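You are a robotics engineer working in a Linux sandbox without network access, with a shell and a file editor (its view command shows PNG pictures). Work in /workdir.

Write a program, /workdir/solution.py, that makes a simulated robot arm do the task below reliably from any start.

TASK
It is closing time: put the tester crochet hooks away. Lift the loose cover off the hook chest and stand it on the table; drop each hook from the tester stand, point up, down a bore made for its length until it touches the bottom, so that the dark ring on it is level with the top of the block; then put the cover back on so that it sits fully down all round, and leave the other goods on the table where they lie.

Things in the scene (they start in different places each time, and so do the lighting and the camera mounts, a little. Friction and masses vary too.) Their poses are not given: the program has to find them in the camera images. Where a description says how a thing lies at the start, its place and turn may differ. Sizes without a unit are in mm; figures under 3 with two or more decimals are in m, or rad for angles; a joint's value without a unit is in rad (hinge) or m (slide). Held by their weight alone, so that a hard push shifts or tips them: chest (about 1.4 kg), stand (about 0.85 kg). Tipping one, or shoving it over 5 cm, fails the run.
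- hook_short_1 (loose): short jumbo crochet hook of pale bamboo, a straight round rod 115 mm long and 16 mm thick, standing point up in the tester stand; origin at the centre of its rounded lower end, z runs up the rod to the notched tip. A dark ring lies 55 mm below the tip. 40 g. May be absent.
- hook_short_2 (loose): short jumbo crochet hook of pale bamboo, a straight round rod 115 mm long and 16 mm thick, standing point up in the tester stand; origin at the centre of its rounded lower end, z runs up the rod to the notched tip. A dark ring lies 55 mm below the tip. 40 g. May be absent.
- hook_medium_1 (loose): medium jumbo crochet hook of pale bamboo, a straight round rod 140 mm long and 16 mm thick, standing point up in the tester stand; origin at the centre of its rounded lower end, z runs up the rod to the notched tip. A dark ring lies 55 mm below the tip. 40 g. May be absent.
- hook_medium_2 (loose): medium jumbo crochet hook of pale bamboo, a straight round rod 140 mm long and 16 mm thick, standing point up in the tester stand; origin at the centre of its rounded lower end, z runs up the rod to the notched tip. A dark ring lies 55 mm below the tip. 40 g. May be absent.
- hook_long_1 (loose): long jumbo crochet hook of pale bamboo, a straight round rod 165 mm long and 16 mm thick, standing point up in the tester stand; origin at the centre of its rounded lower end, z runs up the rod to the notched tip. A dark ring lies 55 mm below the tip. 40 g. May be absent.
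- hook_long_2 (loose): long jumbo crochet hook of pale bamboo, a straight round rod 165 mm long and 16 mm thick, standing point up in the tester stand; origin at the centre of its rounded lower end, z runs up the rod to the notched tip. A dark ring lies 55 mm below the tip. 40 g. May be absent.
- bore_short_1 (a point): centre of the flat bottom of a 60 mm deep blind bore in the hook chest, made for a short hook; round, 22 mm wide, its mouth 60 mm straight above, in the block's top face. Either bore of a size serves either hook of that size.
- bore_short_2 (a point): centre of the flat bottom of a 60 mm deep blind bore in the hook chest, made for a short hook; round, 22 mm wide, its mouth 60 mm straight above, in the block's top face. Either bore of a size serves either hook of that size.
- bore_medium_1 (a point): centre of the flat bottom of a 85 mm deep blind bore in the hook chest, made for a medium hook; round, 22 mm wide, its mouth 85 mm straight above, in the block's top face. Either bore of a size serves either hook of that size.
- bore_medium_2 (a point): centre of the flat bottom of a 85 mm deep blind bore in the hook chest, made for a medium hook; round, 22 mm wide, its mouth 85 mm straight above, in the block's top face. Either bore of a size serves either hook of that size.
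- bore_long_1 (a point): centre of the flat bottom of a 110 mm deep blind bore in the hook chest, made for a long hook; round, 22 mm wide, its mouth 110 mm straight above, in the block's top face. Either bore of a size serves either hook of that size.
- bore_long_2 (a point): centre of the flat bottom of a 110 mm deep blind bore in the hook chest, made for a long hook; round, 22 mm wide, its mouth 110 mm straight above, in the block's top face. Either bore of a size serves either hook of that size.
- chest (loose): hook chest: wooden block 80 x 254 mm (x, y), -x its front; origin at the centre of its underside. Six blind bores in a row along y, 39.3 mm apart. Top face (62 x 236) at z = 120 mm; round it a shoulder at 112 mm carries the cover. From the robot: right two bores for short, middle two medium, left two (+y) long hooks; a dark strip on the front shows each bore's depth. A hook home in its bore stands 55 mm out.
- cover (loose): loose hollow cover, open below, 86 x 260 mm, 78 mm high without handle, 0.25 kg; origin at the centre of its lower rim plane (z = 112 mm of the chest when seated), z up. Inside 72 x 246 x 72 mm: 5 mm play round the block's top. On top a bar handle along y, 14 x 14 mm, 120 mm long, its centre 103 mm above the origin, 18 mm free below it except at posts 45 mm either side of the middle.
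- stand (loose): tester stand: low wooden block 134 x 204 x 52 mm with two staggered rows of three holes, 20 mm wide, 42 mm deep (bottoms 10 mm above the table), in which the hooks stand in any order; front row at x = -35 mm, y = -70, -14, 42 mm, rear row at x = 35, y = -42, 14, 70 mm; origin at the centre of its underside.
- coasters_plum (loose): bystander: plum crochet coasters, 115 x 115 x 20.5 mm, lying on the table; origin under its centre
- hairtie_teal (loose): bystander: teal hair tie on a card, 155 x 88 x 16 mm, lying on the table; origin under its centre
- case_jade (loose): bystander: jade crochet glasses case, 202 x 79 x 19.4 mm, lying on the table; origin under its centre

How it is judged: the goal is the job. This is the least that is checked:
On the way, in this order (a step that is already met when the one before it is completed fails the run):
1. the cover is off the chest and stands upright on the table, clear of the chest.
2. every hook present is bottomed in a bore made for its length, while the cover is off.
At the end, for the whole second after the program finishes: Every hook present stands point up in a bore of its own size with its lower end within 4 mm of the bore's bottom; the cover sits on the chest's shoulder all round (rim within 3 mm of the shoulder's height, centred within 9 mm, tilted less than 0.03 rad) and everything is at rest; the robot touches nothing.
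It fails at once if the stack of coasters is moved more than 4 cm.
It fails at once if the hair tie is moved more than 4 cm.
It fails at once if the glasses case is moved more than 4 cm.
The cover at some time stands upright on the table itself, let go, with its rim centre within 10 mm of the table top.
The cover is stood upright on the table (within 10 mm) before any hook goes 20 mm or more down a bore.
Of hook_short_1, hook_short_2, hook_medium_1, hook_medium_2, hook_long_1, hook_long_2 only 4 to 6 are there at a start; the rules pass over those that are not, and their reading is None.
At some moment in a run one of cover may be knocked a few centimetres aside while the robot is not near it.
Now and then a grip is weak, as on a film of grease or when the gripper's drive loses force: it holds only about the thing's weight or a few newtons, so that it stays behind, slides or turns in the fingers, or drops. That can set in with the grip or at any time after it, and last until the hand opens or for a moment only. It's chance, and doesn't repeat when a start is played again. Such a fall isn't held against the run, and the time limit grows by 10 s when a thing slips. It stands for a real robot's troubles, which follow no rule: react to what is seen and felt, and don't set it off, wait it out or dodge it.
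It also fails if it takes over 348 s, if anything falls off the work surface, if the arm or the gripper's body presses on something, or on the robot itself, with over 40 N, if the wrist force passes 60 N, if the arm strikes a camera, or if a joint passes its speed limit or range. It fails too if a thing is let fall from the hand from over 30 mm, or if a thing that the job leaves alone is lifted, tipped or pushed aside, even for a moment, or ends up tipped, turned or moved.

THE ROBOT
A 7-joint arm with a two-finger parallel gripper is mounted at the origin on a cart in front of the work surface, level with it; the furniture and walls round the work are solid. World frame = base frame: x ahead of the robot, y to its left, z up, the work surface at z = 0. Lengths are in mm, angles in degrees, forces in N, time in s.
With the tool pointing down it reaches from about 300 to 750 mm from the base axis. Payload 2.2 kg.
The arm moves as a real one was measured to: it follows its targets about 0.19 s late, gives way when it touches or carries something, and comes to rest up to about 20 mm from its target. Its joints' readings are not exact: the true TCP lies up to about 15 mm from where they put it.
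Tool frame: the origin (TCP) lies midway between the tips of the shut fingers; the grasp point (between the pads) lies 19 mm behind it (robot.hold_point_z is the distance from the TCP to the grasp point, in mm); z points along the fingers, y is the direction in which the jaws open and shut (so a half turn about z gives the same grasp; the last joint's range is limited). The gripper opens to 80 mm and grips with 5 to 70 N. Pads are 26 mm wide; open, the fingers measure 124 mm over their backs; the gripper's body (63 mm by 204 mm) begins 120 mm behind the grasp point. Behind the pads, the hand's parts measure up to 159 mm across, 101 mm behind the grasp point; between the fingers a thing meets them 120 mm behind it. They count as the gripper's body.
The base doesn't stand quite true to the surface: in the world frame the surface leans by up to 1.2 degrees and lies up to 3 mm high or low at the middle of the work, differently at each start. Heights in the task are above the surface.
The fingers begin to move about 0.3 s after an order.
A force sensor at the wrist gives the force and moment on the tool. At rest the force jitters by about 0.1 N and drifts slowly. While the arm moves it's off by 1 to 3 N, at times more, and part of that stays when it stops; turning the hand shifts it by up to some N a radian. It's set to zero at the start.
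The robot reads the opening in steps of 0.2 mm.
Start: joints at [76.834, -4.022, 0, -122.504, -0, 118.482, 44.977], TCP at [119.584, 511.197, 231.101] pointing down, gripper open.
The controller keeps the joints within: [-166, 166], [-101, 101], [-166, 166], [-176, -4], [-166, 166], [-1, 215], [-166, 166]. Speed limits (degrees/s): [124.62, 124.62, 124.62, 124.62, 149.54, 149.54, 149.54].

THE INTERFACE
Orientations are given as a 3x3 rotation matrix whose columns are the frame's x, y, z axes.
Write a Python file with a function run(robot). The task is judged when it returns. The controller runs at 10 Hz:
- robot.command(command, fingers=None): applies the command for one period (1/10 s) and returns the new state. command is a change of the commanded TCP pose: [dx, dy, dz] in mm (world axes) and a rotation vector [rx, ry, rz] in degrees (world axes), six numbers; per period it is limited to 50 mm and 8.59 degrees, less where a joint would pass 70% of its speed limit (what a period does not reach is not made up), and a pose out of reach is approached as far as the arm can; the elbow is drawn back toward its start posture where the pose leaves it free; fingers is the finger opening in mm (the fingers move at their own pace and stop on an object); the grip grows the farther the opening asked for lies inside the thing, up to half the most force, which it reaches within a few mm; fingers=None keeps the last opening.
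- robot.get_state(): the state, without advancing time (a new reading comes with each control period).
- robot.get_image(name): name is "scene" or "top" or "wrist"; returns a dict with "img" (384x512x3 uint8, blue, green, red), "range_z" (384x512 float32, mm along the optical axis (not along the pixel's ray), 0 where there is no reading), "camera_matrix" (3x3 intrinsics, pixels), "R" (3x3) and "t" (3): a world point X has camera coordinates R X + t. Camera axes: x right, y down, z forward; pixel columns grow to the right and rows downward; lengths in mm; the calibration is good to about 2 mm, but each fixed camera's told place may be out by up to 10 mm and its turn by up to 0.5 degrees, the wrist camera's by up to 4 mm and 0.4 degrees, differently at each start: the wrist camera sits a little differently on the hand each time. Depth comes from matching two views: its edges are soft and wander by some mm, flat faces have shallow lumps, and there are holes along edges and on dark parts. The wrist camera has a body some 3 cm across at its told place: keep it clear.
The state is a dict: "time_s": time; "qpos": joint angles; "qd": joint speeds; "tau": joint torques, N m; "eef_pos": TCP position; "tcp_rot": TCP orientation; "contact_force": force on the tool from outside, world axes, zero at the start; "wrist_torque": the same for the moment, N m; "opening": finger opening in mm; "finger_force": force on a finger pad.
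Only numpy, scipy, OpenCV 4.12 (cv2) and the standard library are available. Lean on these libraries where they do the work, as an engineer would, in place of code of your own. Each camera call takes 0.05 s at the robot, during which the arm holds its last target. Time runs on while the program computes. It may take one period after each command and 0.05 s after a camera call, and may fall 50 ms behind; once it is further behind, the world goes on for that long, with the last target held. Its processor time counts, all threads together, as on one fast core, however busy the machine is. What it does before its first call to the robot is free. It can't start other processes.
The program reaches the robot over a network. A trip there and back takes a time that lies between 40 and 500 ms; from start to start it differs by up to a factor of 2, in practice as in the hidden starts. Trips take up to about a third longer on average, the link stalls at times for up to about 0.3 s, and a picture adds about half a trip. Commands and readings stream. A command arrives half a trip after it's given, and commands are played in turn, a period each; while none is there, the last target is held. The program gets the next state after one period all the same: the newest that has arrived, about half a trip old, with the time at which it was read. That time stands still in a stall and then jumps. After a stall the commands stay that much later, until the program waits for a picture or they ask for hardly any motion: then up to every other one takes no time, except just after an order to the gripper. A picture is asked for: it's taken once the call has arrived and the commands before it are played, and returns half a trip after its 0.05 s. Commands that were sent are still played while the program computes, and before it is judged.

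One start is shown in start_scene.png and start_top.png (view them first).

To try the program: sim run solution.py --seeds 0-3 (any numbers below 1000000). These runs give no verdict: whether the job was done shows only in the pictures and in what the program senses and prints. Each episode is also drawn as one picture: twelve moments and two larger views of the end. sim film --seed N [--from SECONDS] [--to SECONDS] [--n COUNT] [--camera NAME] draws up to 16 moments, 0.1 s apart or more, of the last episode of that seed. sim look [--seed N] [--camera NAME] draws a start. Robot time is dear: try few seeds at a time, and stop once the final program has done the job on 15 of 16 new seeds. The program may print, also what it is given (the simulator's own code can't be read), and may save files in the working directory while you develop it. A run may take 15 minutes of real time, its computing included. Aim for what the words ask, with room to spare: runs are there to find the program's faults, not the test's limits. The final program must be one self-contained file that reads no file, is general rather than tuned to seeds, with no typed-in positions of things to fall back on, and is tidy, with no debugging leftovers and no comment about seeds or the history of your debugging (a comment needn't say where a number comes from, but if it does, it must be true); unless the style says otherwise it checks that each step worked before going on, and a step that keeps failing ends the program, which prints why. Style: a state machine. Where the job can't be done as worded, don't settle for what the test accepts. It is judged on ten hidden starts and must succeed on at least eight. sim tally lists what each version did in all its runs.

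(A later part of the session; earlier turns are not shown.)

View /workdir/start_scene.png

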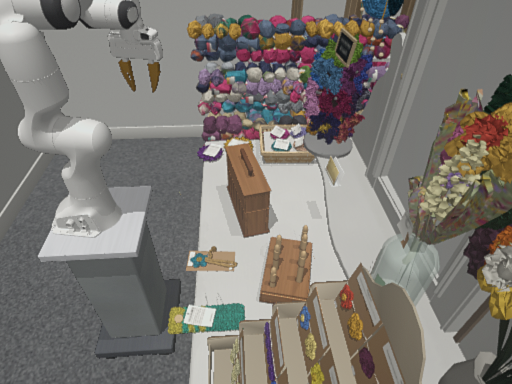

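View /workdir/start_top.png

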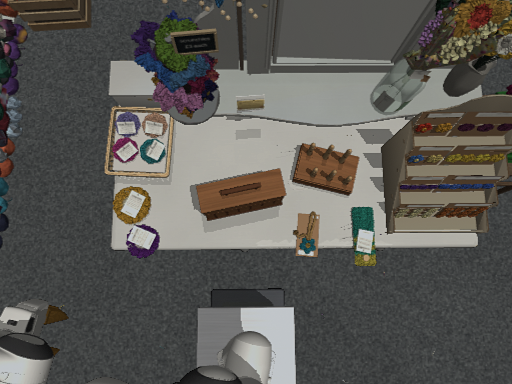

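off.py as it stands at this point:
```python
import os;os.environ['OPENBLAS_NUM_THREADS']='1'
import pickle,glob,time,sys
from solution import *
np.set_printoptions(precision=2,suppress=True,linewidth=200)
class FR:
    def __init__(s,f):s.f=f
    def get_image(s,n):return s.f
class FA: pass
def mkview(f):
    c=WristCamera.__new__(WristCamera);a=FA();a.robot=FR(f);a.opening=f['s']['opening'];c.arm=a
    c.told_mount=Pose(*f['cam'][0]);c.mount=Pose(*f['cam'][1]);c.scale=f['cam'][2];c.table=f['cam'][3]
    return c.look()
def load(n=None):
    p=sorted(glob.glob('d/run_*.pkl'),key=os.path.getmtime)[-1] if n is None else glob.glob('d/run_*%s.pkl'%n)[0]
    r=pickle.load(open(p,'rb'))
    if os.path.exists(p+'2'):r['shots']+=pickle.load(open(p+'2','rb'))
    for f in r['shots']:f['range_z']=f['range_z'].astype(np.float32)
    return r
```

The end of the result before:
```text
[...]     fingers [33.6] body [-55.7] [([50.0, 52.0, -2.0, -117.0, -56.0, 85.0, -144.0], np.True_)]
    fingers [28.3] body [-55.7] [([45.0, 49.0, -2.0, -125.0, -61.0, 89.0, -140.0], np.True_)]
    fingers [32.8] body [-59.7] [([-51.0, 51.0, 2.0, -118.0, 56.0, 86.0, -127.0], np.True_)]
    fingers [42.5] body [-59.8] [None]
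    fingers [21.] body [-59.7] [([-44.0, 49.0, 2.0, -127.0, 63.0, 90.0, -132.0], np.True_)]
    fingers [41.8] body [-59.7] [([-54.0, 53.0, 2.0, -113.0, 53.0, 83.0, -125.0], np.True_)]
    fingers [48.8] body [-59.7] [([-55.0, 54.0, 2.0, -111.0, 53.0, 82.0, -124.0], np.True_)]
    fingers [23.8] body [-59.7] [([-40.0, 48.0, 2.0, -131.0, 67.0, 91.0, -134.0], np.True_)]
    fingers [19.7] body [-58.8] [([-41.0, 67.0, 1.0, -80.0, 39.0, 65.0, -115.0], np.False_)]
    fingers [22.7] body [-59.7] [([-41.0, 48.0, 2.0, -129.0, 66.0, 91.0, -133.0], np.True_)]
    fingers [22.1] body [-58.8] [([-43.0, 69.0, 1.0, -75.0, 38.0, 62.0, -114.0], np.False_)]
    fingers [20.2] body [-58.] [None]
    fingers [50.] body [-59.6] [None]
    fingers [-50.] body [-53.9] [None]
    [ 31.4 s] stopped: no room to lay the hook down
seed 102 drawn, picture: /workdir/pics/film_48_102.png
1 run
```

```bash
cd /workdir && cat > cap3.py <<'E'
import pickle, time
def run(robot):
    pickle.dump([robot.get_image("top") for _ in range(3)], open('d/top_%d.pkl' % (time.time()*1000%1e8),'wb'))
E
rm -f d/top_*; sim run cap3.py --seeds 100-102 | tail -3; cat > t14.py <<'E'
from off import *
import matplotlib; matplotlib.use('Agg'); import matplotlib.pyplot as P
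E
python3 -c "import matplotlib" ; cat > t14.py <<'E'
from off import *
rows=[]
for p in sorted(glob.glob('d/top_*')):
    shot=pickle.load(open(p,'rb'))[0]
    o=View(shot,told_pose(shot),np.zeros(3))
    chest=find_block(o,190,2*np.array(COVER_HALF),12); stand=find_block(o,STAND_TOP,2*np.array(STAND_TOP_HALF),12)
    s=Surroundings(o,np.zeros(3),chest,stand)
    print(chest.p,stand.p)
    H=cv2.applyColorMap(np.uint8(np.clip(s.heights/400*255,0,255)),cv2.COLORMAP_JET)
    H=cv2.resize(H[::-1,::-1],(768,384),interpolation=0)
    h=cv2.applyColorMap(np.uint8(np.clip(np.where(o.valid,o.height(o.points),0)/400*255,0,255)),cv2.COLORMAP_JET)
    rows.append(np.hstack([shot['img'],h,H]))
cv2.imwrite('o.png',np.vstack(rows))
E
python3 t14.py
```

View /workdir/o.png

```text
seed 102: ran (1.77 s)
  peaks (forces smoothed over 0.04 s; joint_speed as a share of its limit): {'wrist_N': 0.03, 'joint_speed': 0.0}
3 run
[643.7   36.94   8.55] [ 572.14 -242.06    4.87]
[634.15   4.21  -2.84] [ 587.85 -309.03    0.63]
[599.96  21.15  -3.82] [ 593.43 -262.17   -1.5 ]
Traceback (most recent call last):
  File "<string>", line 1, in <module>
    import matplotlib
ModuleNotFoundError: No module named 'matplotlib'
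```

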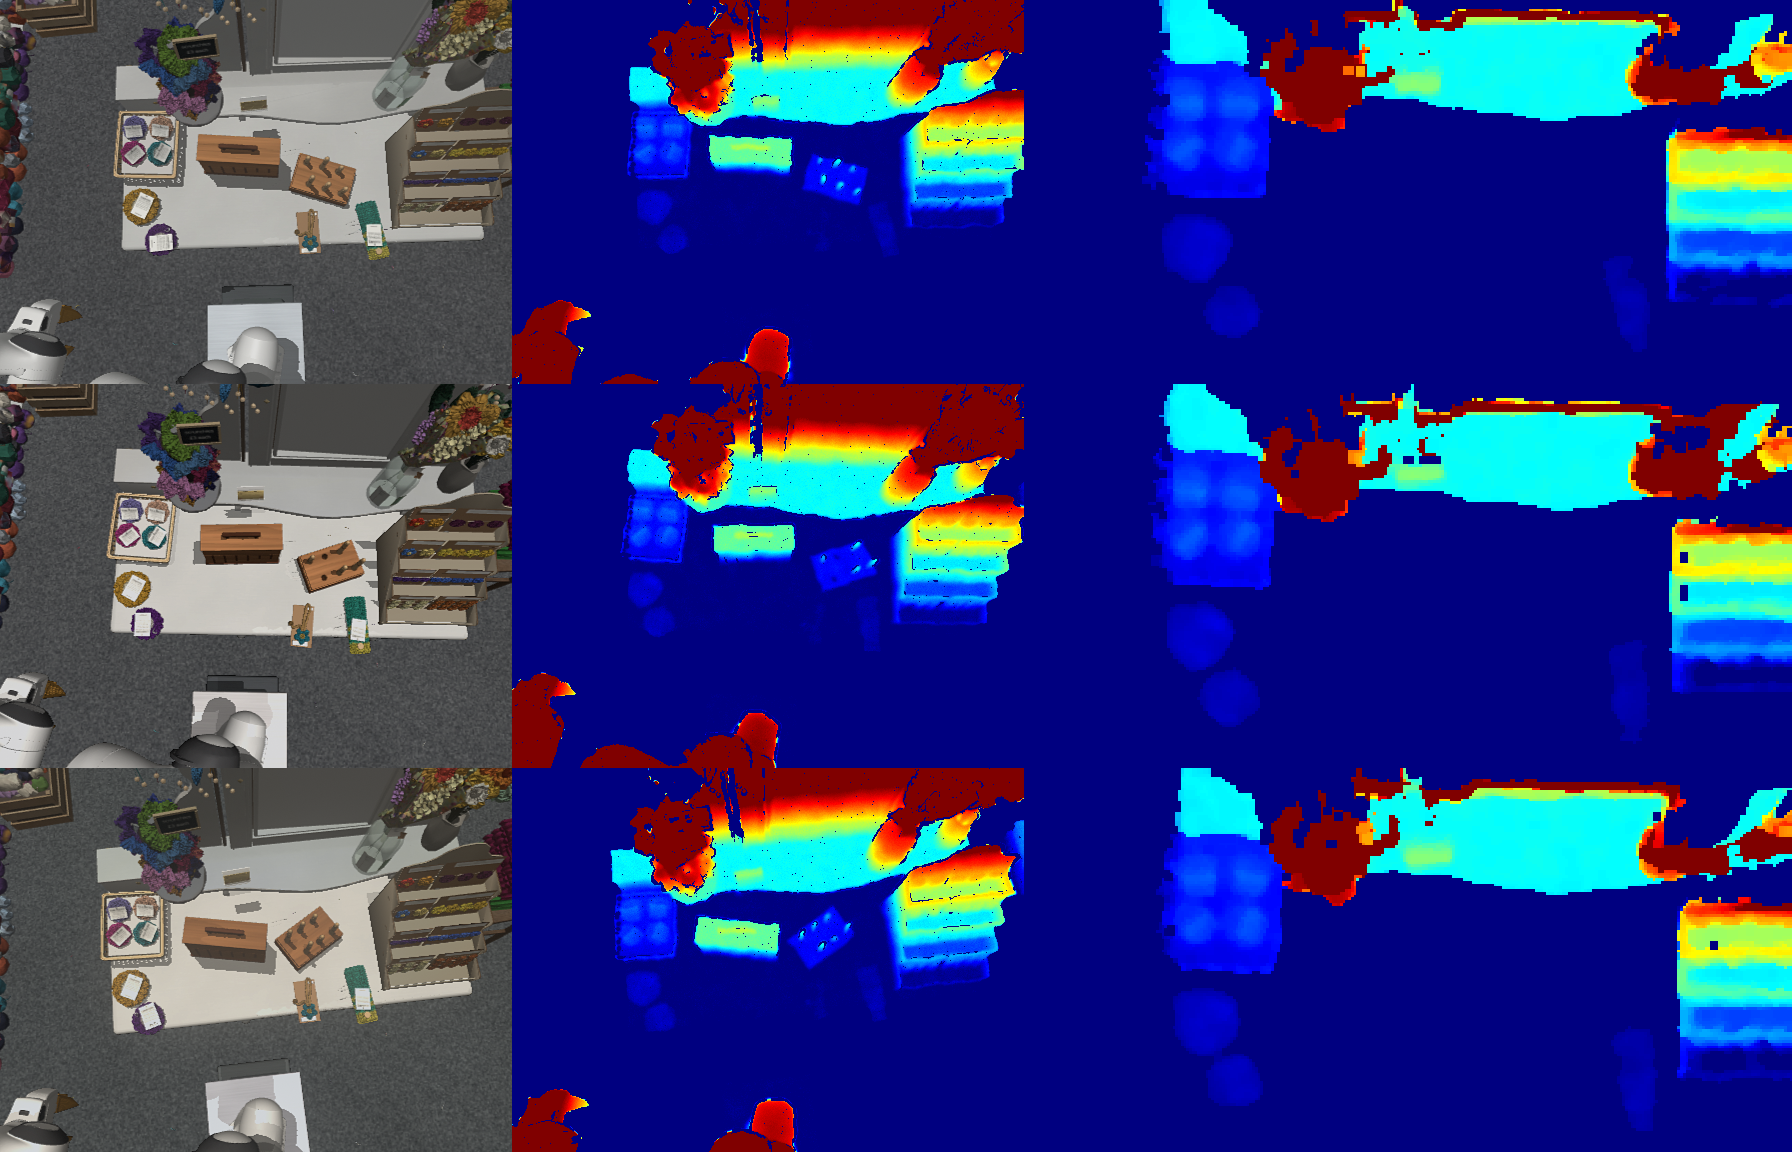

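```bash
cd /workdir && cat > t15.py <<'E'
from off import *
d=pickle.load(open('d/choose.pkl','rb'))
H=d['sur']['heights']; print(d['boxes'][0][0])
im=cv2.applyColorMap(np.uint8(np.clip(H/400*255,0,255)),cv2.COLORMAP_JET)
for p,R,h,t in d['boxes']:
    c=Pose(p,R).world(np.array([[h[0],h[1],0],[h[0],-h[1],0],[-h[0],-h[1],0],[-h[0],h[1],0]]))
    cv2.polylines(im,[np.int32((c[:,:2]-[250,-700])/5)[:,::-1].copy()],True,(255,255,255))
cv2.imwrite('o.png',cv2.resize(im[::-1,::-1],None,fx=5,fy=5,interpolation=0))
for i,j in zip(*np.nonzero(H>150)):
    x,y=250+5*i,-700+5*j
    if x<700 and -300<y<250: print(x,y,H[i,j])
E
python3 t15.py
```

View /workdir/o.png

```text
[650.85  21.12   2.1 ]
```

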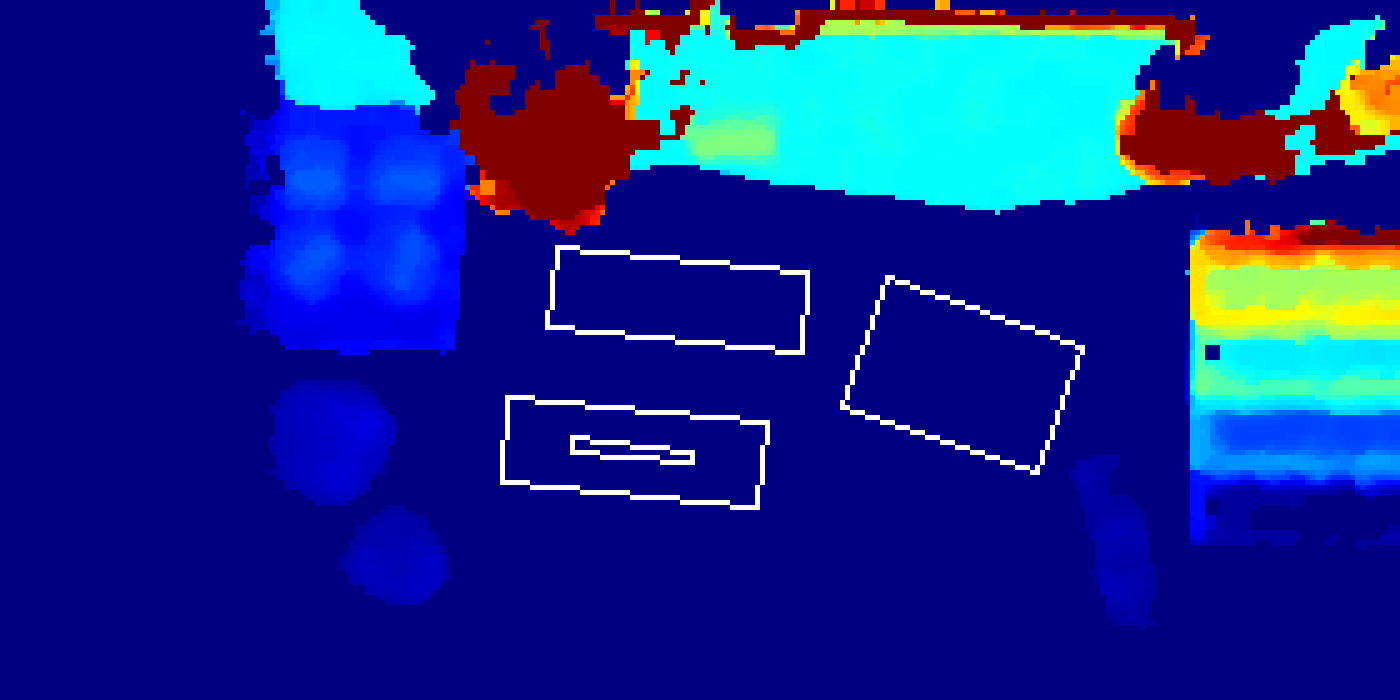

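```bash
cd /workdir && cat > t16.py <<'E'
from off import *
rows=[]
for p in sorted(glob.glob('d/top_*')):
    shot=pickle.load(open(p,'rb'))[0]
    o=View(shot,told_pose(shot),np.zeros(3))
    chest=find_block(o,190,2*np.array(COVER_HALF),12)
    print(chest.p,chest.yaw,o.camera.p, chest.world(BORE_MOUTHS[4:]))
    P=o.points[o.solid]; C=o.image[o.solid]; h=o.height(P)
    m=(P[:,0]>560)&(P[:,0]<950)&(P[:,1]>-50)&(P[:,1]<300)&(h>-10)
    a=np.full((700,400,3),255,np.uint8); b=np.full((700,400,3),255,np.uint8); t=np.full((700,400,3),255,np.uint8)
    for q,c,z in zip(P[m],C[m],h[m]):
        c=tuple(map(int,c))
        cv2.circle(a,(int(q[0]-550),int(690-z)),1,c,-1)
        cv2.circle(b,(int(320-q[1]),int(690-z)),1,c,-1)
        if z>200: cv2.circle(t,(int(320-q[1]),int(1000-q[0])),1,c,-1)
    for z in range(0,700,100):
        for im in (a,b): cv2.line(im,(0,690-z),(400,690-z),(200,200,200))
    for x in range(600,1000,50): cv2.line(a,(x-550,0),(x-550,700),(200,200,200)); cv2.line(t,(0,1000-x),(400,1000-x),(200,200,200))
    for q in chest.world(BORE_MOUTHS): cv2.circle(t,(int(320-q[1]),int(1000-q[0])),11,(0,0,255))
    z=cv2.resize(shot['img'][0:175,130:270],(560,700),interpolation=cv2.INTER_CUBIC)
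    rows.append(np.hstack([z,a,b,t]))
cv2.imwrite('o.png',np.vstack(rows[:2]))
E
python3 t16.py; ls d/*.pkl | wc -l
```

View /workdir/o.png

```text
[643.7   36.94   8.55] -4.189260140333441 [ 298.49  -51.94 1403.72] [[647.93  94.17 129.3 ]
 [650.8  133.36 129.82]]
[634.15   4.21  -2.84] 2.1405775156214863 [ 243.14   -7.64 1402.03] [[629.57  64.79 116.26]
 [628.11 104.06 115.68]]
[599.96  21.15  -3.82] -11.56086156142822 [ 276.03  -28.04 1396.65] [[613.61  79.84 115.53]
 [621.48 118.34 115.11]]
35
```

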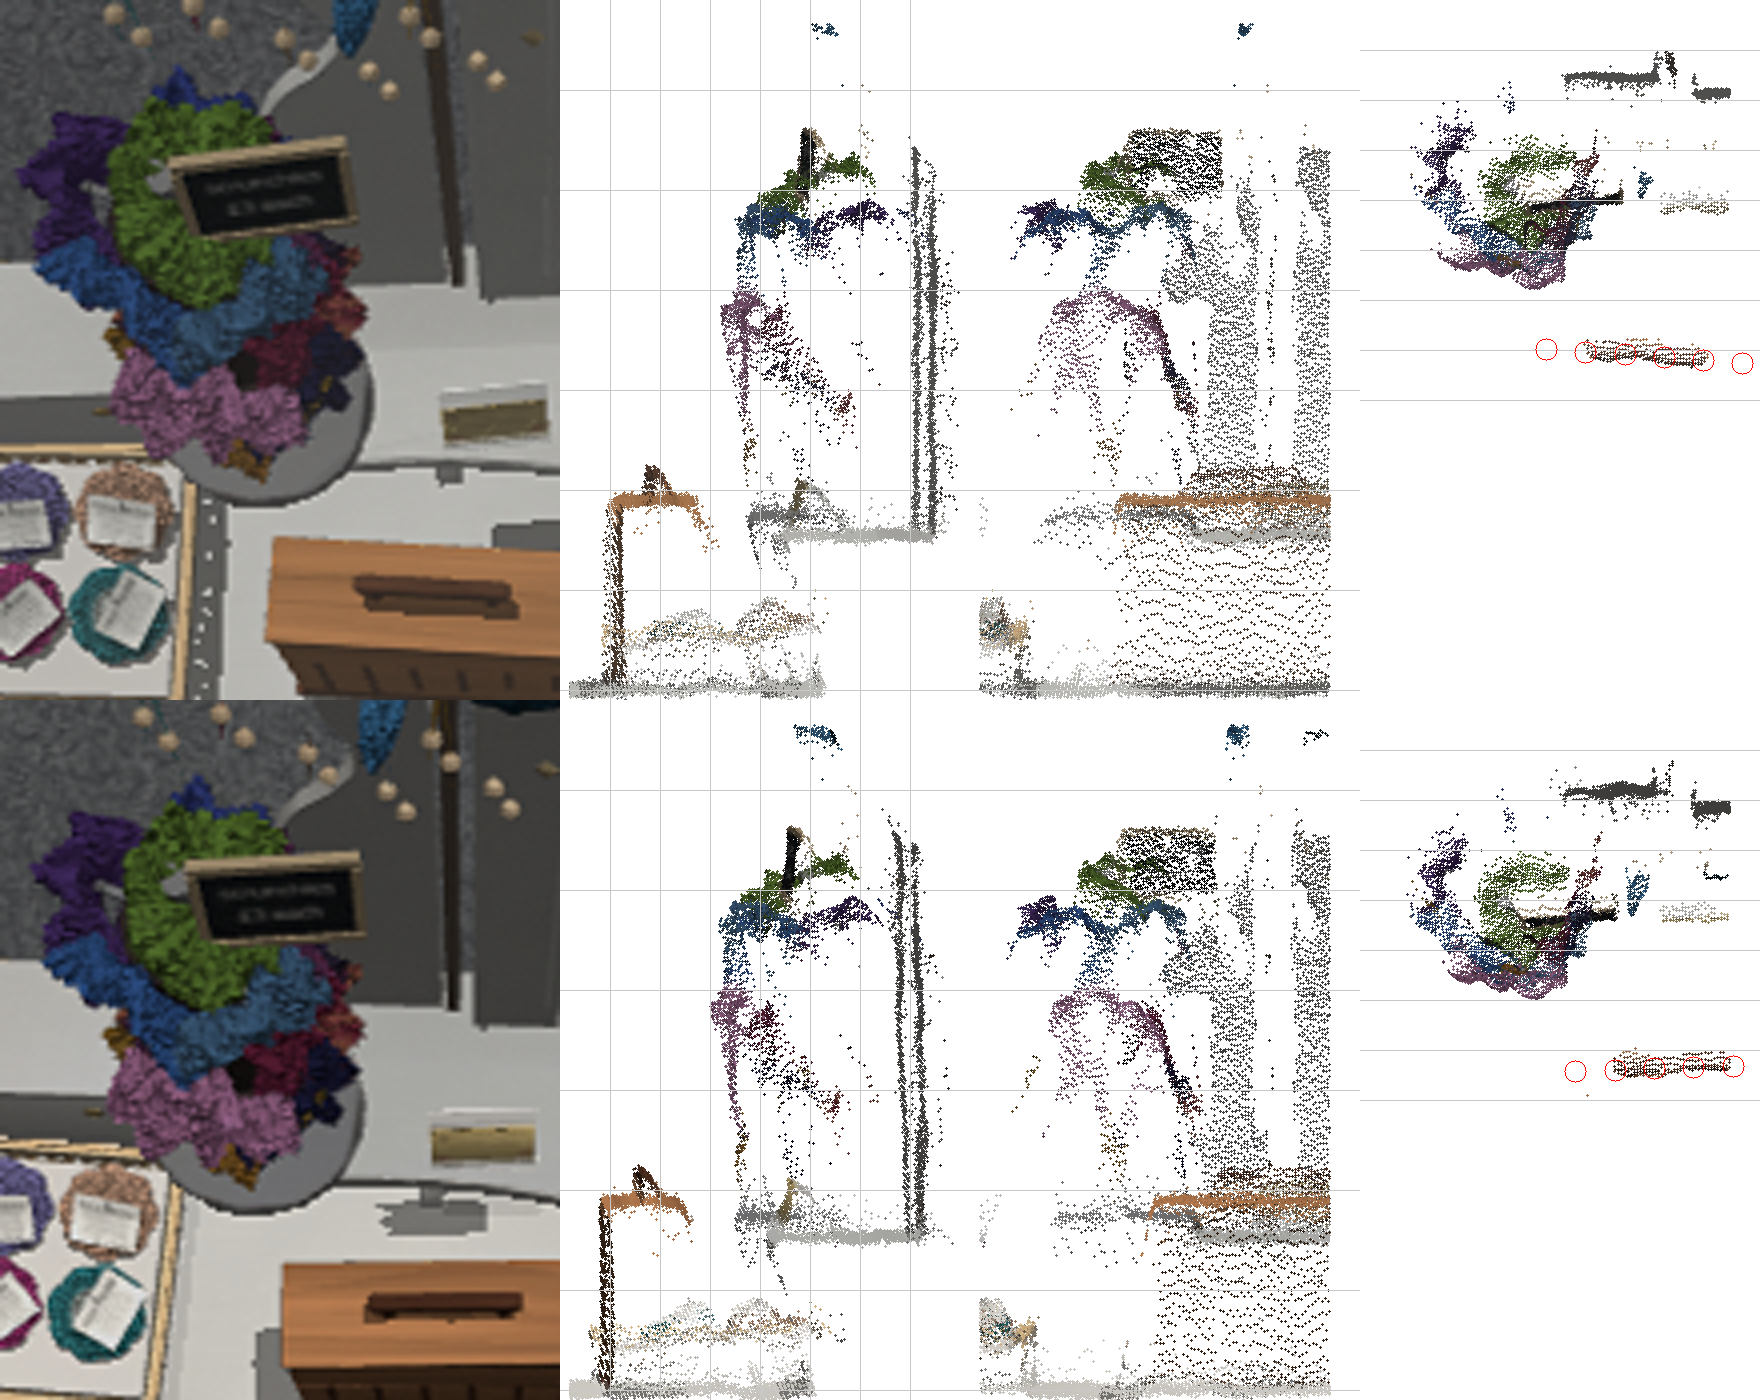

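```bash
cd /workdir && ls -lt d/ | head -50; cat > t17.py <<'E'
from off import *
for p in sorted(glob.glob('d/run_*.pkl'),key=os.path.getmtime):
    r=pickle.load(open(p,'rb'))
    sh=[f for f in r['shots'] if f['name']=='top'][0]; sh['range_z']=sh['range_z'].astype(np.float32)
    o=View(sh,told_pose(sh),np.zeros(3))
    chest=find_block(o,190,2*np.array(COVER_HALF),12)
    c2=[f['chest'] for f in r['shots'] if f.get('chest')]
    if not c2: continue
    c=Pose(*c2[0]); P=o.points[o.solid]+c.p-chest.p
    P=P[(P[:,2]>240)&(P[:,2]<650)&(P[:,0]>680)&(P[:,0]<880)&(P[:,1]>0)&(P[:,1]<300)]
    best=(1e9,)
    for _,_,s,_,_ in r['log'][::2]:
        if s['eef_pos'][0]<520 or s['eef_pos'][1]<-120: continue
        q=Pose(s['eef_pos'],s['tcp_rot']).local(P)
        d=np.sort(box_distance(q+[0,0,210],(32,102),71))[5]
        d2=np.sort(box_distance(q+[-70,-8,205],(15,32),40))[5]
        if min(d,d2)<best[0]: best=(min(d,d2),d,d2,s['time_s'],*s['contact_force'])
    print(p,c.p.round(0),round(c.yaw),c.world(BORE_MOUTHS[5]).round(0),'tower',np.percentile(P[:,0],.3).round(0),np.round(best,1))
E
python3 t17.py
```

```text
total 783228
-rw-r--r-- 1 agent agent  4130100 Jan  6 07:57 top_22231515.pkl
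-rw-r--r-- 1 agent agent  4130100 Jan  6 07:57 top_22230300.pkl
-rw-r--r-- 1 agent agent  4130100 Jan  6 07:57 top_22227567.pkl
-rw-r--r-- 1 agent agent  5764228 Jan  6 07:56 choose.pkl
-rw-r--r-- 1 agent agent 51676976 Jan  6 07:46 run_21576301.pkl
-rw-r--r-- 1 agent agent 47750639 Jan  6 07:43 run_21397760.pkl
-rw-r--r-- 1 agent agent 47801502 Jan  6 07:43 run_21384600.pkl
-rw-r--r-- 1 agent agent  8860849 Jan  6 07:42 run_21358427.pkl2
-rw-r--r-- 1 agent agent 55608189 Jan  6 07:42 run_21358427.pkl
-rw-r--r-- 1 agent agent 11815372 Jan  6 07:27 run_20477142.pkl2
-rw-r--r-- 1 agent agent 55704612 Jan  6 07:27 run_20477142.pkl
-rw-r--r-- 1 agent agent 44743691 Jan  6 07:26 run_20379405.pkl
-rw-r--r-- 1 agent agent 42472123 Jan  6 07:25 run_20331814.pkl
-rw-r--r-- 1 agent agent 20412533 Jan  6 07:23 run_20233996.pkl
-rw-r--r-- 1 agent agent 19166354 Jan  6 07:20 run_20033037.pkl
-rw-r--r-- 1 agent agent 13996666 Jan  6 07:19 run_19988843.pkl
-rw-r--r-- 1 agent agent  9980066 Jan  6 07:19 run_19978165.pkl
-rw-r--r-- 1 agent agent  9973778 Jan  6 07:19 run_19971980.pkl
-rw-r--r-- 1 agent agent 12141990 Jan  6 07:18 run_19914826.pkl
-rw-r--r-- 1 agent agent 40524207 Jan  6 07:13 run_19591539.pkl
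-rw-r--r-- 1 agent agent 38402470 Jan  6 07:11 run_19465487.pkl
-rw-r--r-- 1 agent agent 30378981 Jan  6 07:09 run_19399137.pkl
-rw-r--r-- 1 agent agent 38482575 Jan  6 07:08 run_19311045.pkl
-rw-r--r-- 1 agent agent 36411198 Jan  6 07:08 run_19302124.pkl
-rw-r--r-- 1 agent agent 38490491 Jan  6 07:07 run_19229319.pkl
-rw-r--r-- 1 agent agent 34443059 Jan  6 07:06 run_19186444.pkl
-rw-r--r-- 1 agent agent 14129150 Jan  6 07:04 run_19052753.pkl
-rw-r--r-- 1 agent agent 26779572 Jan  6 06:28 run_16901063.pkl
-rw-r--r-- 1 agent agent   595636 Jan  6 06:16 ident.pkl
-rw-r--r-- 1 agent agent  4130784 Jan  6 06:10 start_215810344.pkl
-rw-r--r-- 1 agent agent  4130784 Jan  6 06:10 start_215808801.pkl
-rw-r--r-- 1 agent agent  4130784 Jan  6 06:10 start_215808759.pkl
-rw-r--r-- 1 agent agent  4130784 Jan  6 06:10 start_215805823.pkl
-rw-r--r-- 1 agent agent  4130784 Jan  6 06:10 start_215800742.pkl
-rw-r--r-- 1 agent agent  4130784 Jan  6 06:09 start_215798971.pkl
-rw-r--r-- 1 agent agent  4130784 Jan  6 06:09 start_215798820.pkl
-rw-r--r-- 1 agent agent  4130784 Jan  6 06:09 start_215798792.pkl
d/run_16901063.pkl [492.  16.  10.] -13 [512. 112. 131.] tower 724.0 [ 79.5 106.6  79.5  17.8  -0.1   0.1   0.6]
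d/run_19052753.pkl [565. -14.   4.] -8 [578.  85. 122.] tower 726.0 [113.  113.  122.5   8.   -0.6  -0.2  -0.4]
d/run_19186444.pkl [600.  55.   7.] -2 [598. 153. 126.] tower 723.0 [ 28.6  28.6 134.4  43.2  -1.5   2.3  -0.9]
d/run_19229319.pkl [489.  49.   1.] -13 [506. 147. 120.] tower 723.0 [ 66.2  83.6  66.2 134.4   0.1   0.4  -0.2]
d/run_19302124.pkl [608.  34.   3.] 3 [600. 133. 122.] tower 726.0 [ 38.2  38.2 103.9  82.3  -0.2   0.3   1.1]
d/run_19311045.pkl [528.  68.   5.] 6 [513. 167. 124.] tower 724.0 [ 17.9  17.9  69.2 135.6  -0.3  -0.9  -0.3]
d/run_19399137.pkl [531.  48.   5.] 10 [512. 145. 124.] tower 725.0 [ 51.5  51.5  88.4 109.    1.8   0.   -2.3]
d/run_19465487.pkl [528. -15.   4.] -4 [533.  84. 123.] tower 730.0 [ 44.3  70.5  44.3 131.7  -3.7   0.5   8.8]
d/run_19591539.pkl [629.  -2.   1.] 4 [620. 100. 118.] tower 725.0 [25.6 50.5 25.6 40.6 -0.   0.9  0.2]
d/run_19914826.pkl [528. -15.   4.] -3 [533.  85. 123.] tower 729.0 [39.1 70.8 39.1 18.6 -0.6  0.5 -0.5]
d/run_19971980.pkl [592.  41.   7.] 7 [575. 141. 125.] tower 724.0 [ 53.3  53.3 112.1   7.8  -0.3   0.1   0.1]
d/run_19978165.pkl [628.  12.   3.] -12 [648. 111. 120.] tower 728.0 [47.7 64.3 47.7  8.   0.2  0.1  0.2]
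d/run_19988843.pkl [538.   5.   6.] -10 [552. 102. 126.] tower 723.0 [125.5 125.5 143.8   6.7   0.2   0.2  -0.7]
d/run_20033037.pkl [592.  15.   4.] -4 [594. 118. 120.] tower 724.0 [43.7 43.7 66.5 37.6  0.2 -1.7 -0.2]
d/run_20233996.pkl [593.  55.   6.] 2 [585. 157. 124.] tower 729.0 [ 51.5  51.5 109.1   7.6   0.    1.1   0.2]
d/run_20331814.pkl [588.  15.   4.] 0 [585. 117. 121.] tower 724.0 [ 39.4  39.4 102.6  41.2  -1.4   1.1   0.2]
d/run_20379405.pkl [571.  80.   0.] -2 [572. 179. 119.] tower 726.0 [ 47.4  47.4 104.7  44.2   0.4  -0.1   0.9]
d/run_20477142.pkl [590. -11.   4.] -5 [598.  89. 121.] tower 727.0 [50.7 52.5 50.7 42.8  0.6 -0.2  0.5]
d/run_21358427.pkl [522.  42.   5.] -5 [530. 142. 123.] tower 728.0 [ 85.8 118.4  85.8  11.8   0.9   0.8  -0.8]
d/run_21384600.pkl [665. -17.   7.] -1 [662.  81. 127.] tower 721.0 [37.8 58.8 37.8 74.4 -0.1  0.2 -0.2]
d/run_21397760.pkl [590. -11.   4.] -5 [598.  89. 121.] tower 727.0 [ 60.3  60.3  76.5 113.6  -1.2  -0.1   3. ]
d/run_21576301.pkl [592.  55.   6.] 3 [584. 157. 124.] tower 728.0 [ 49.5  49.5 124.8  94.3  -0.7   1.5   0.1]
```

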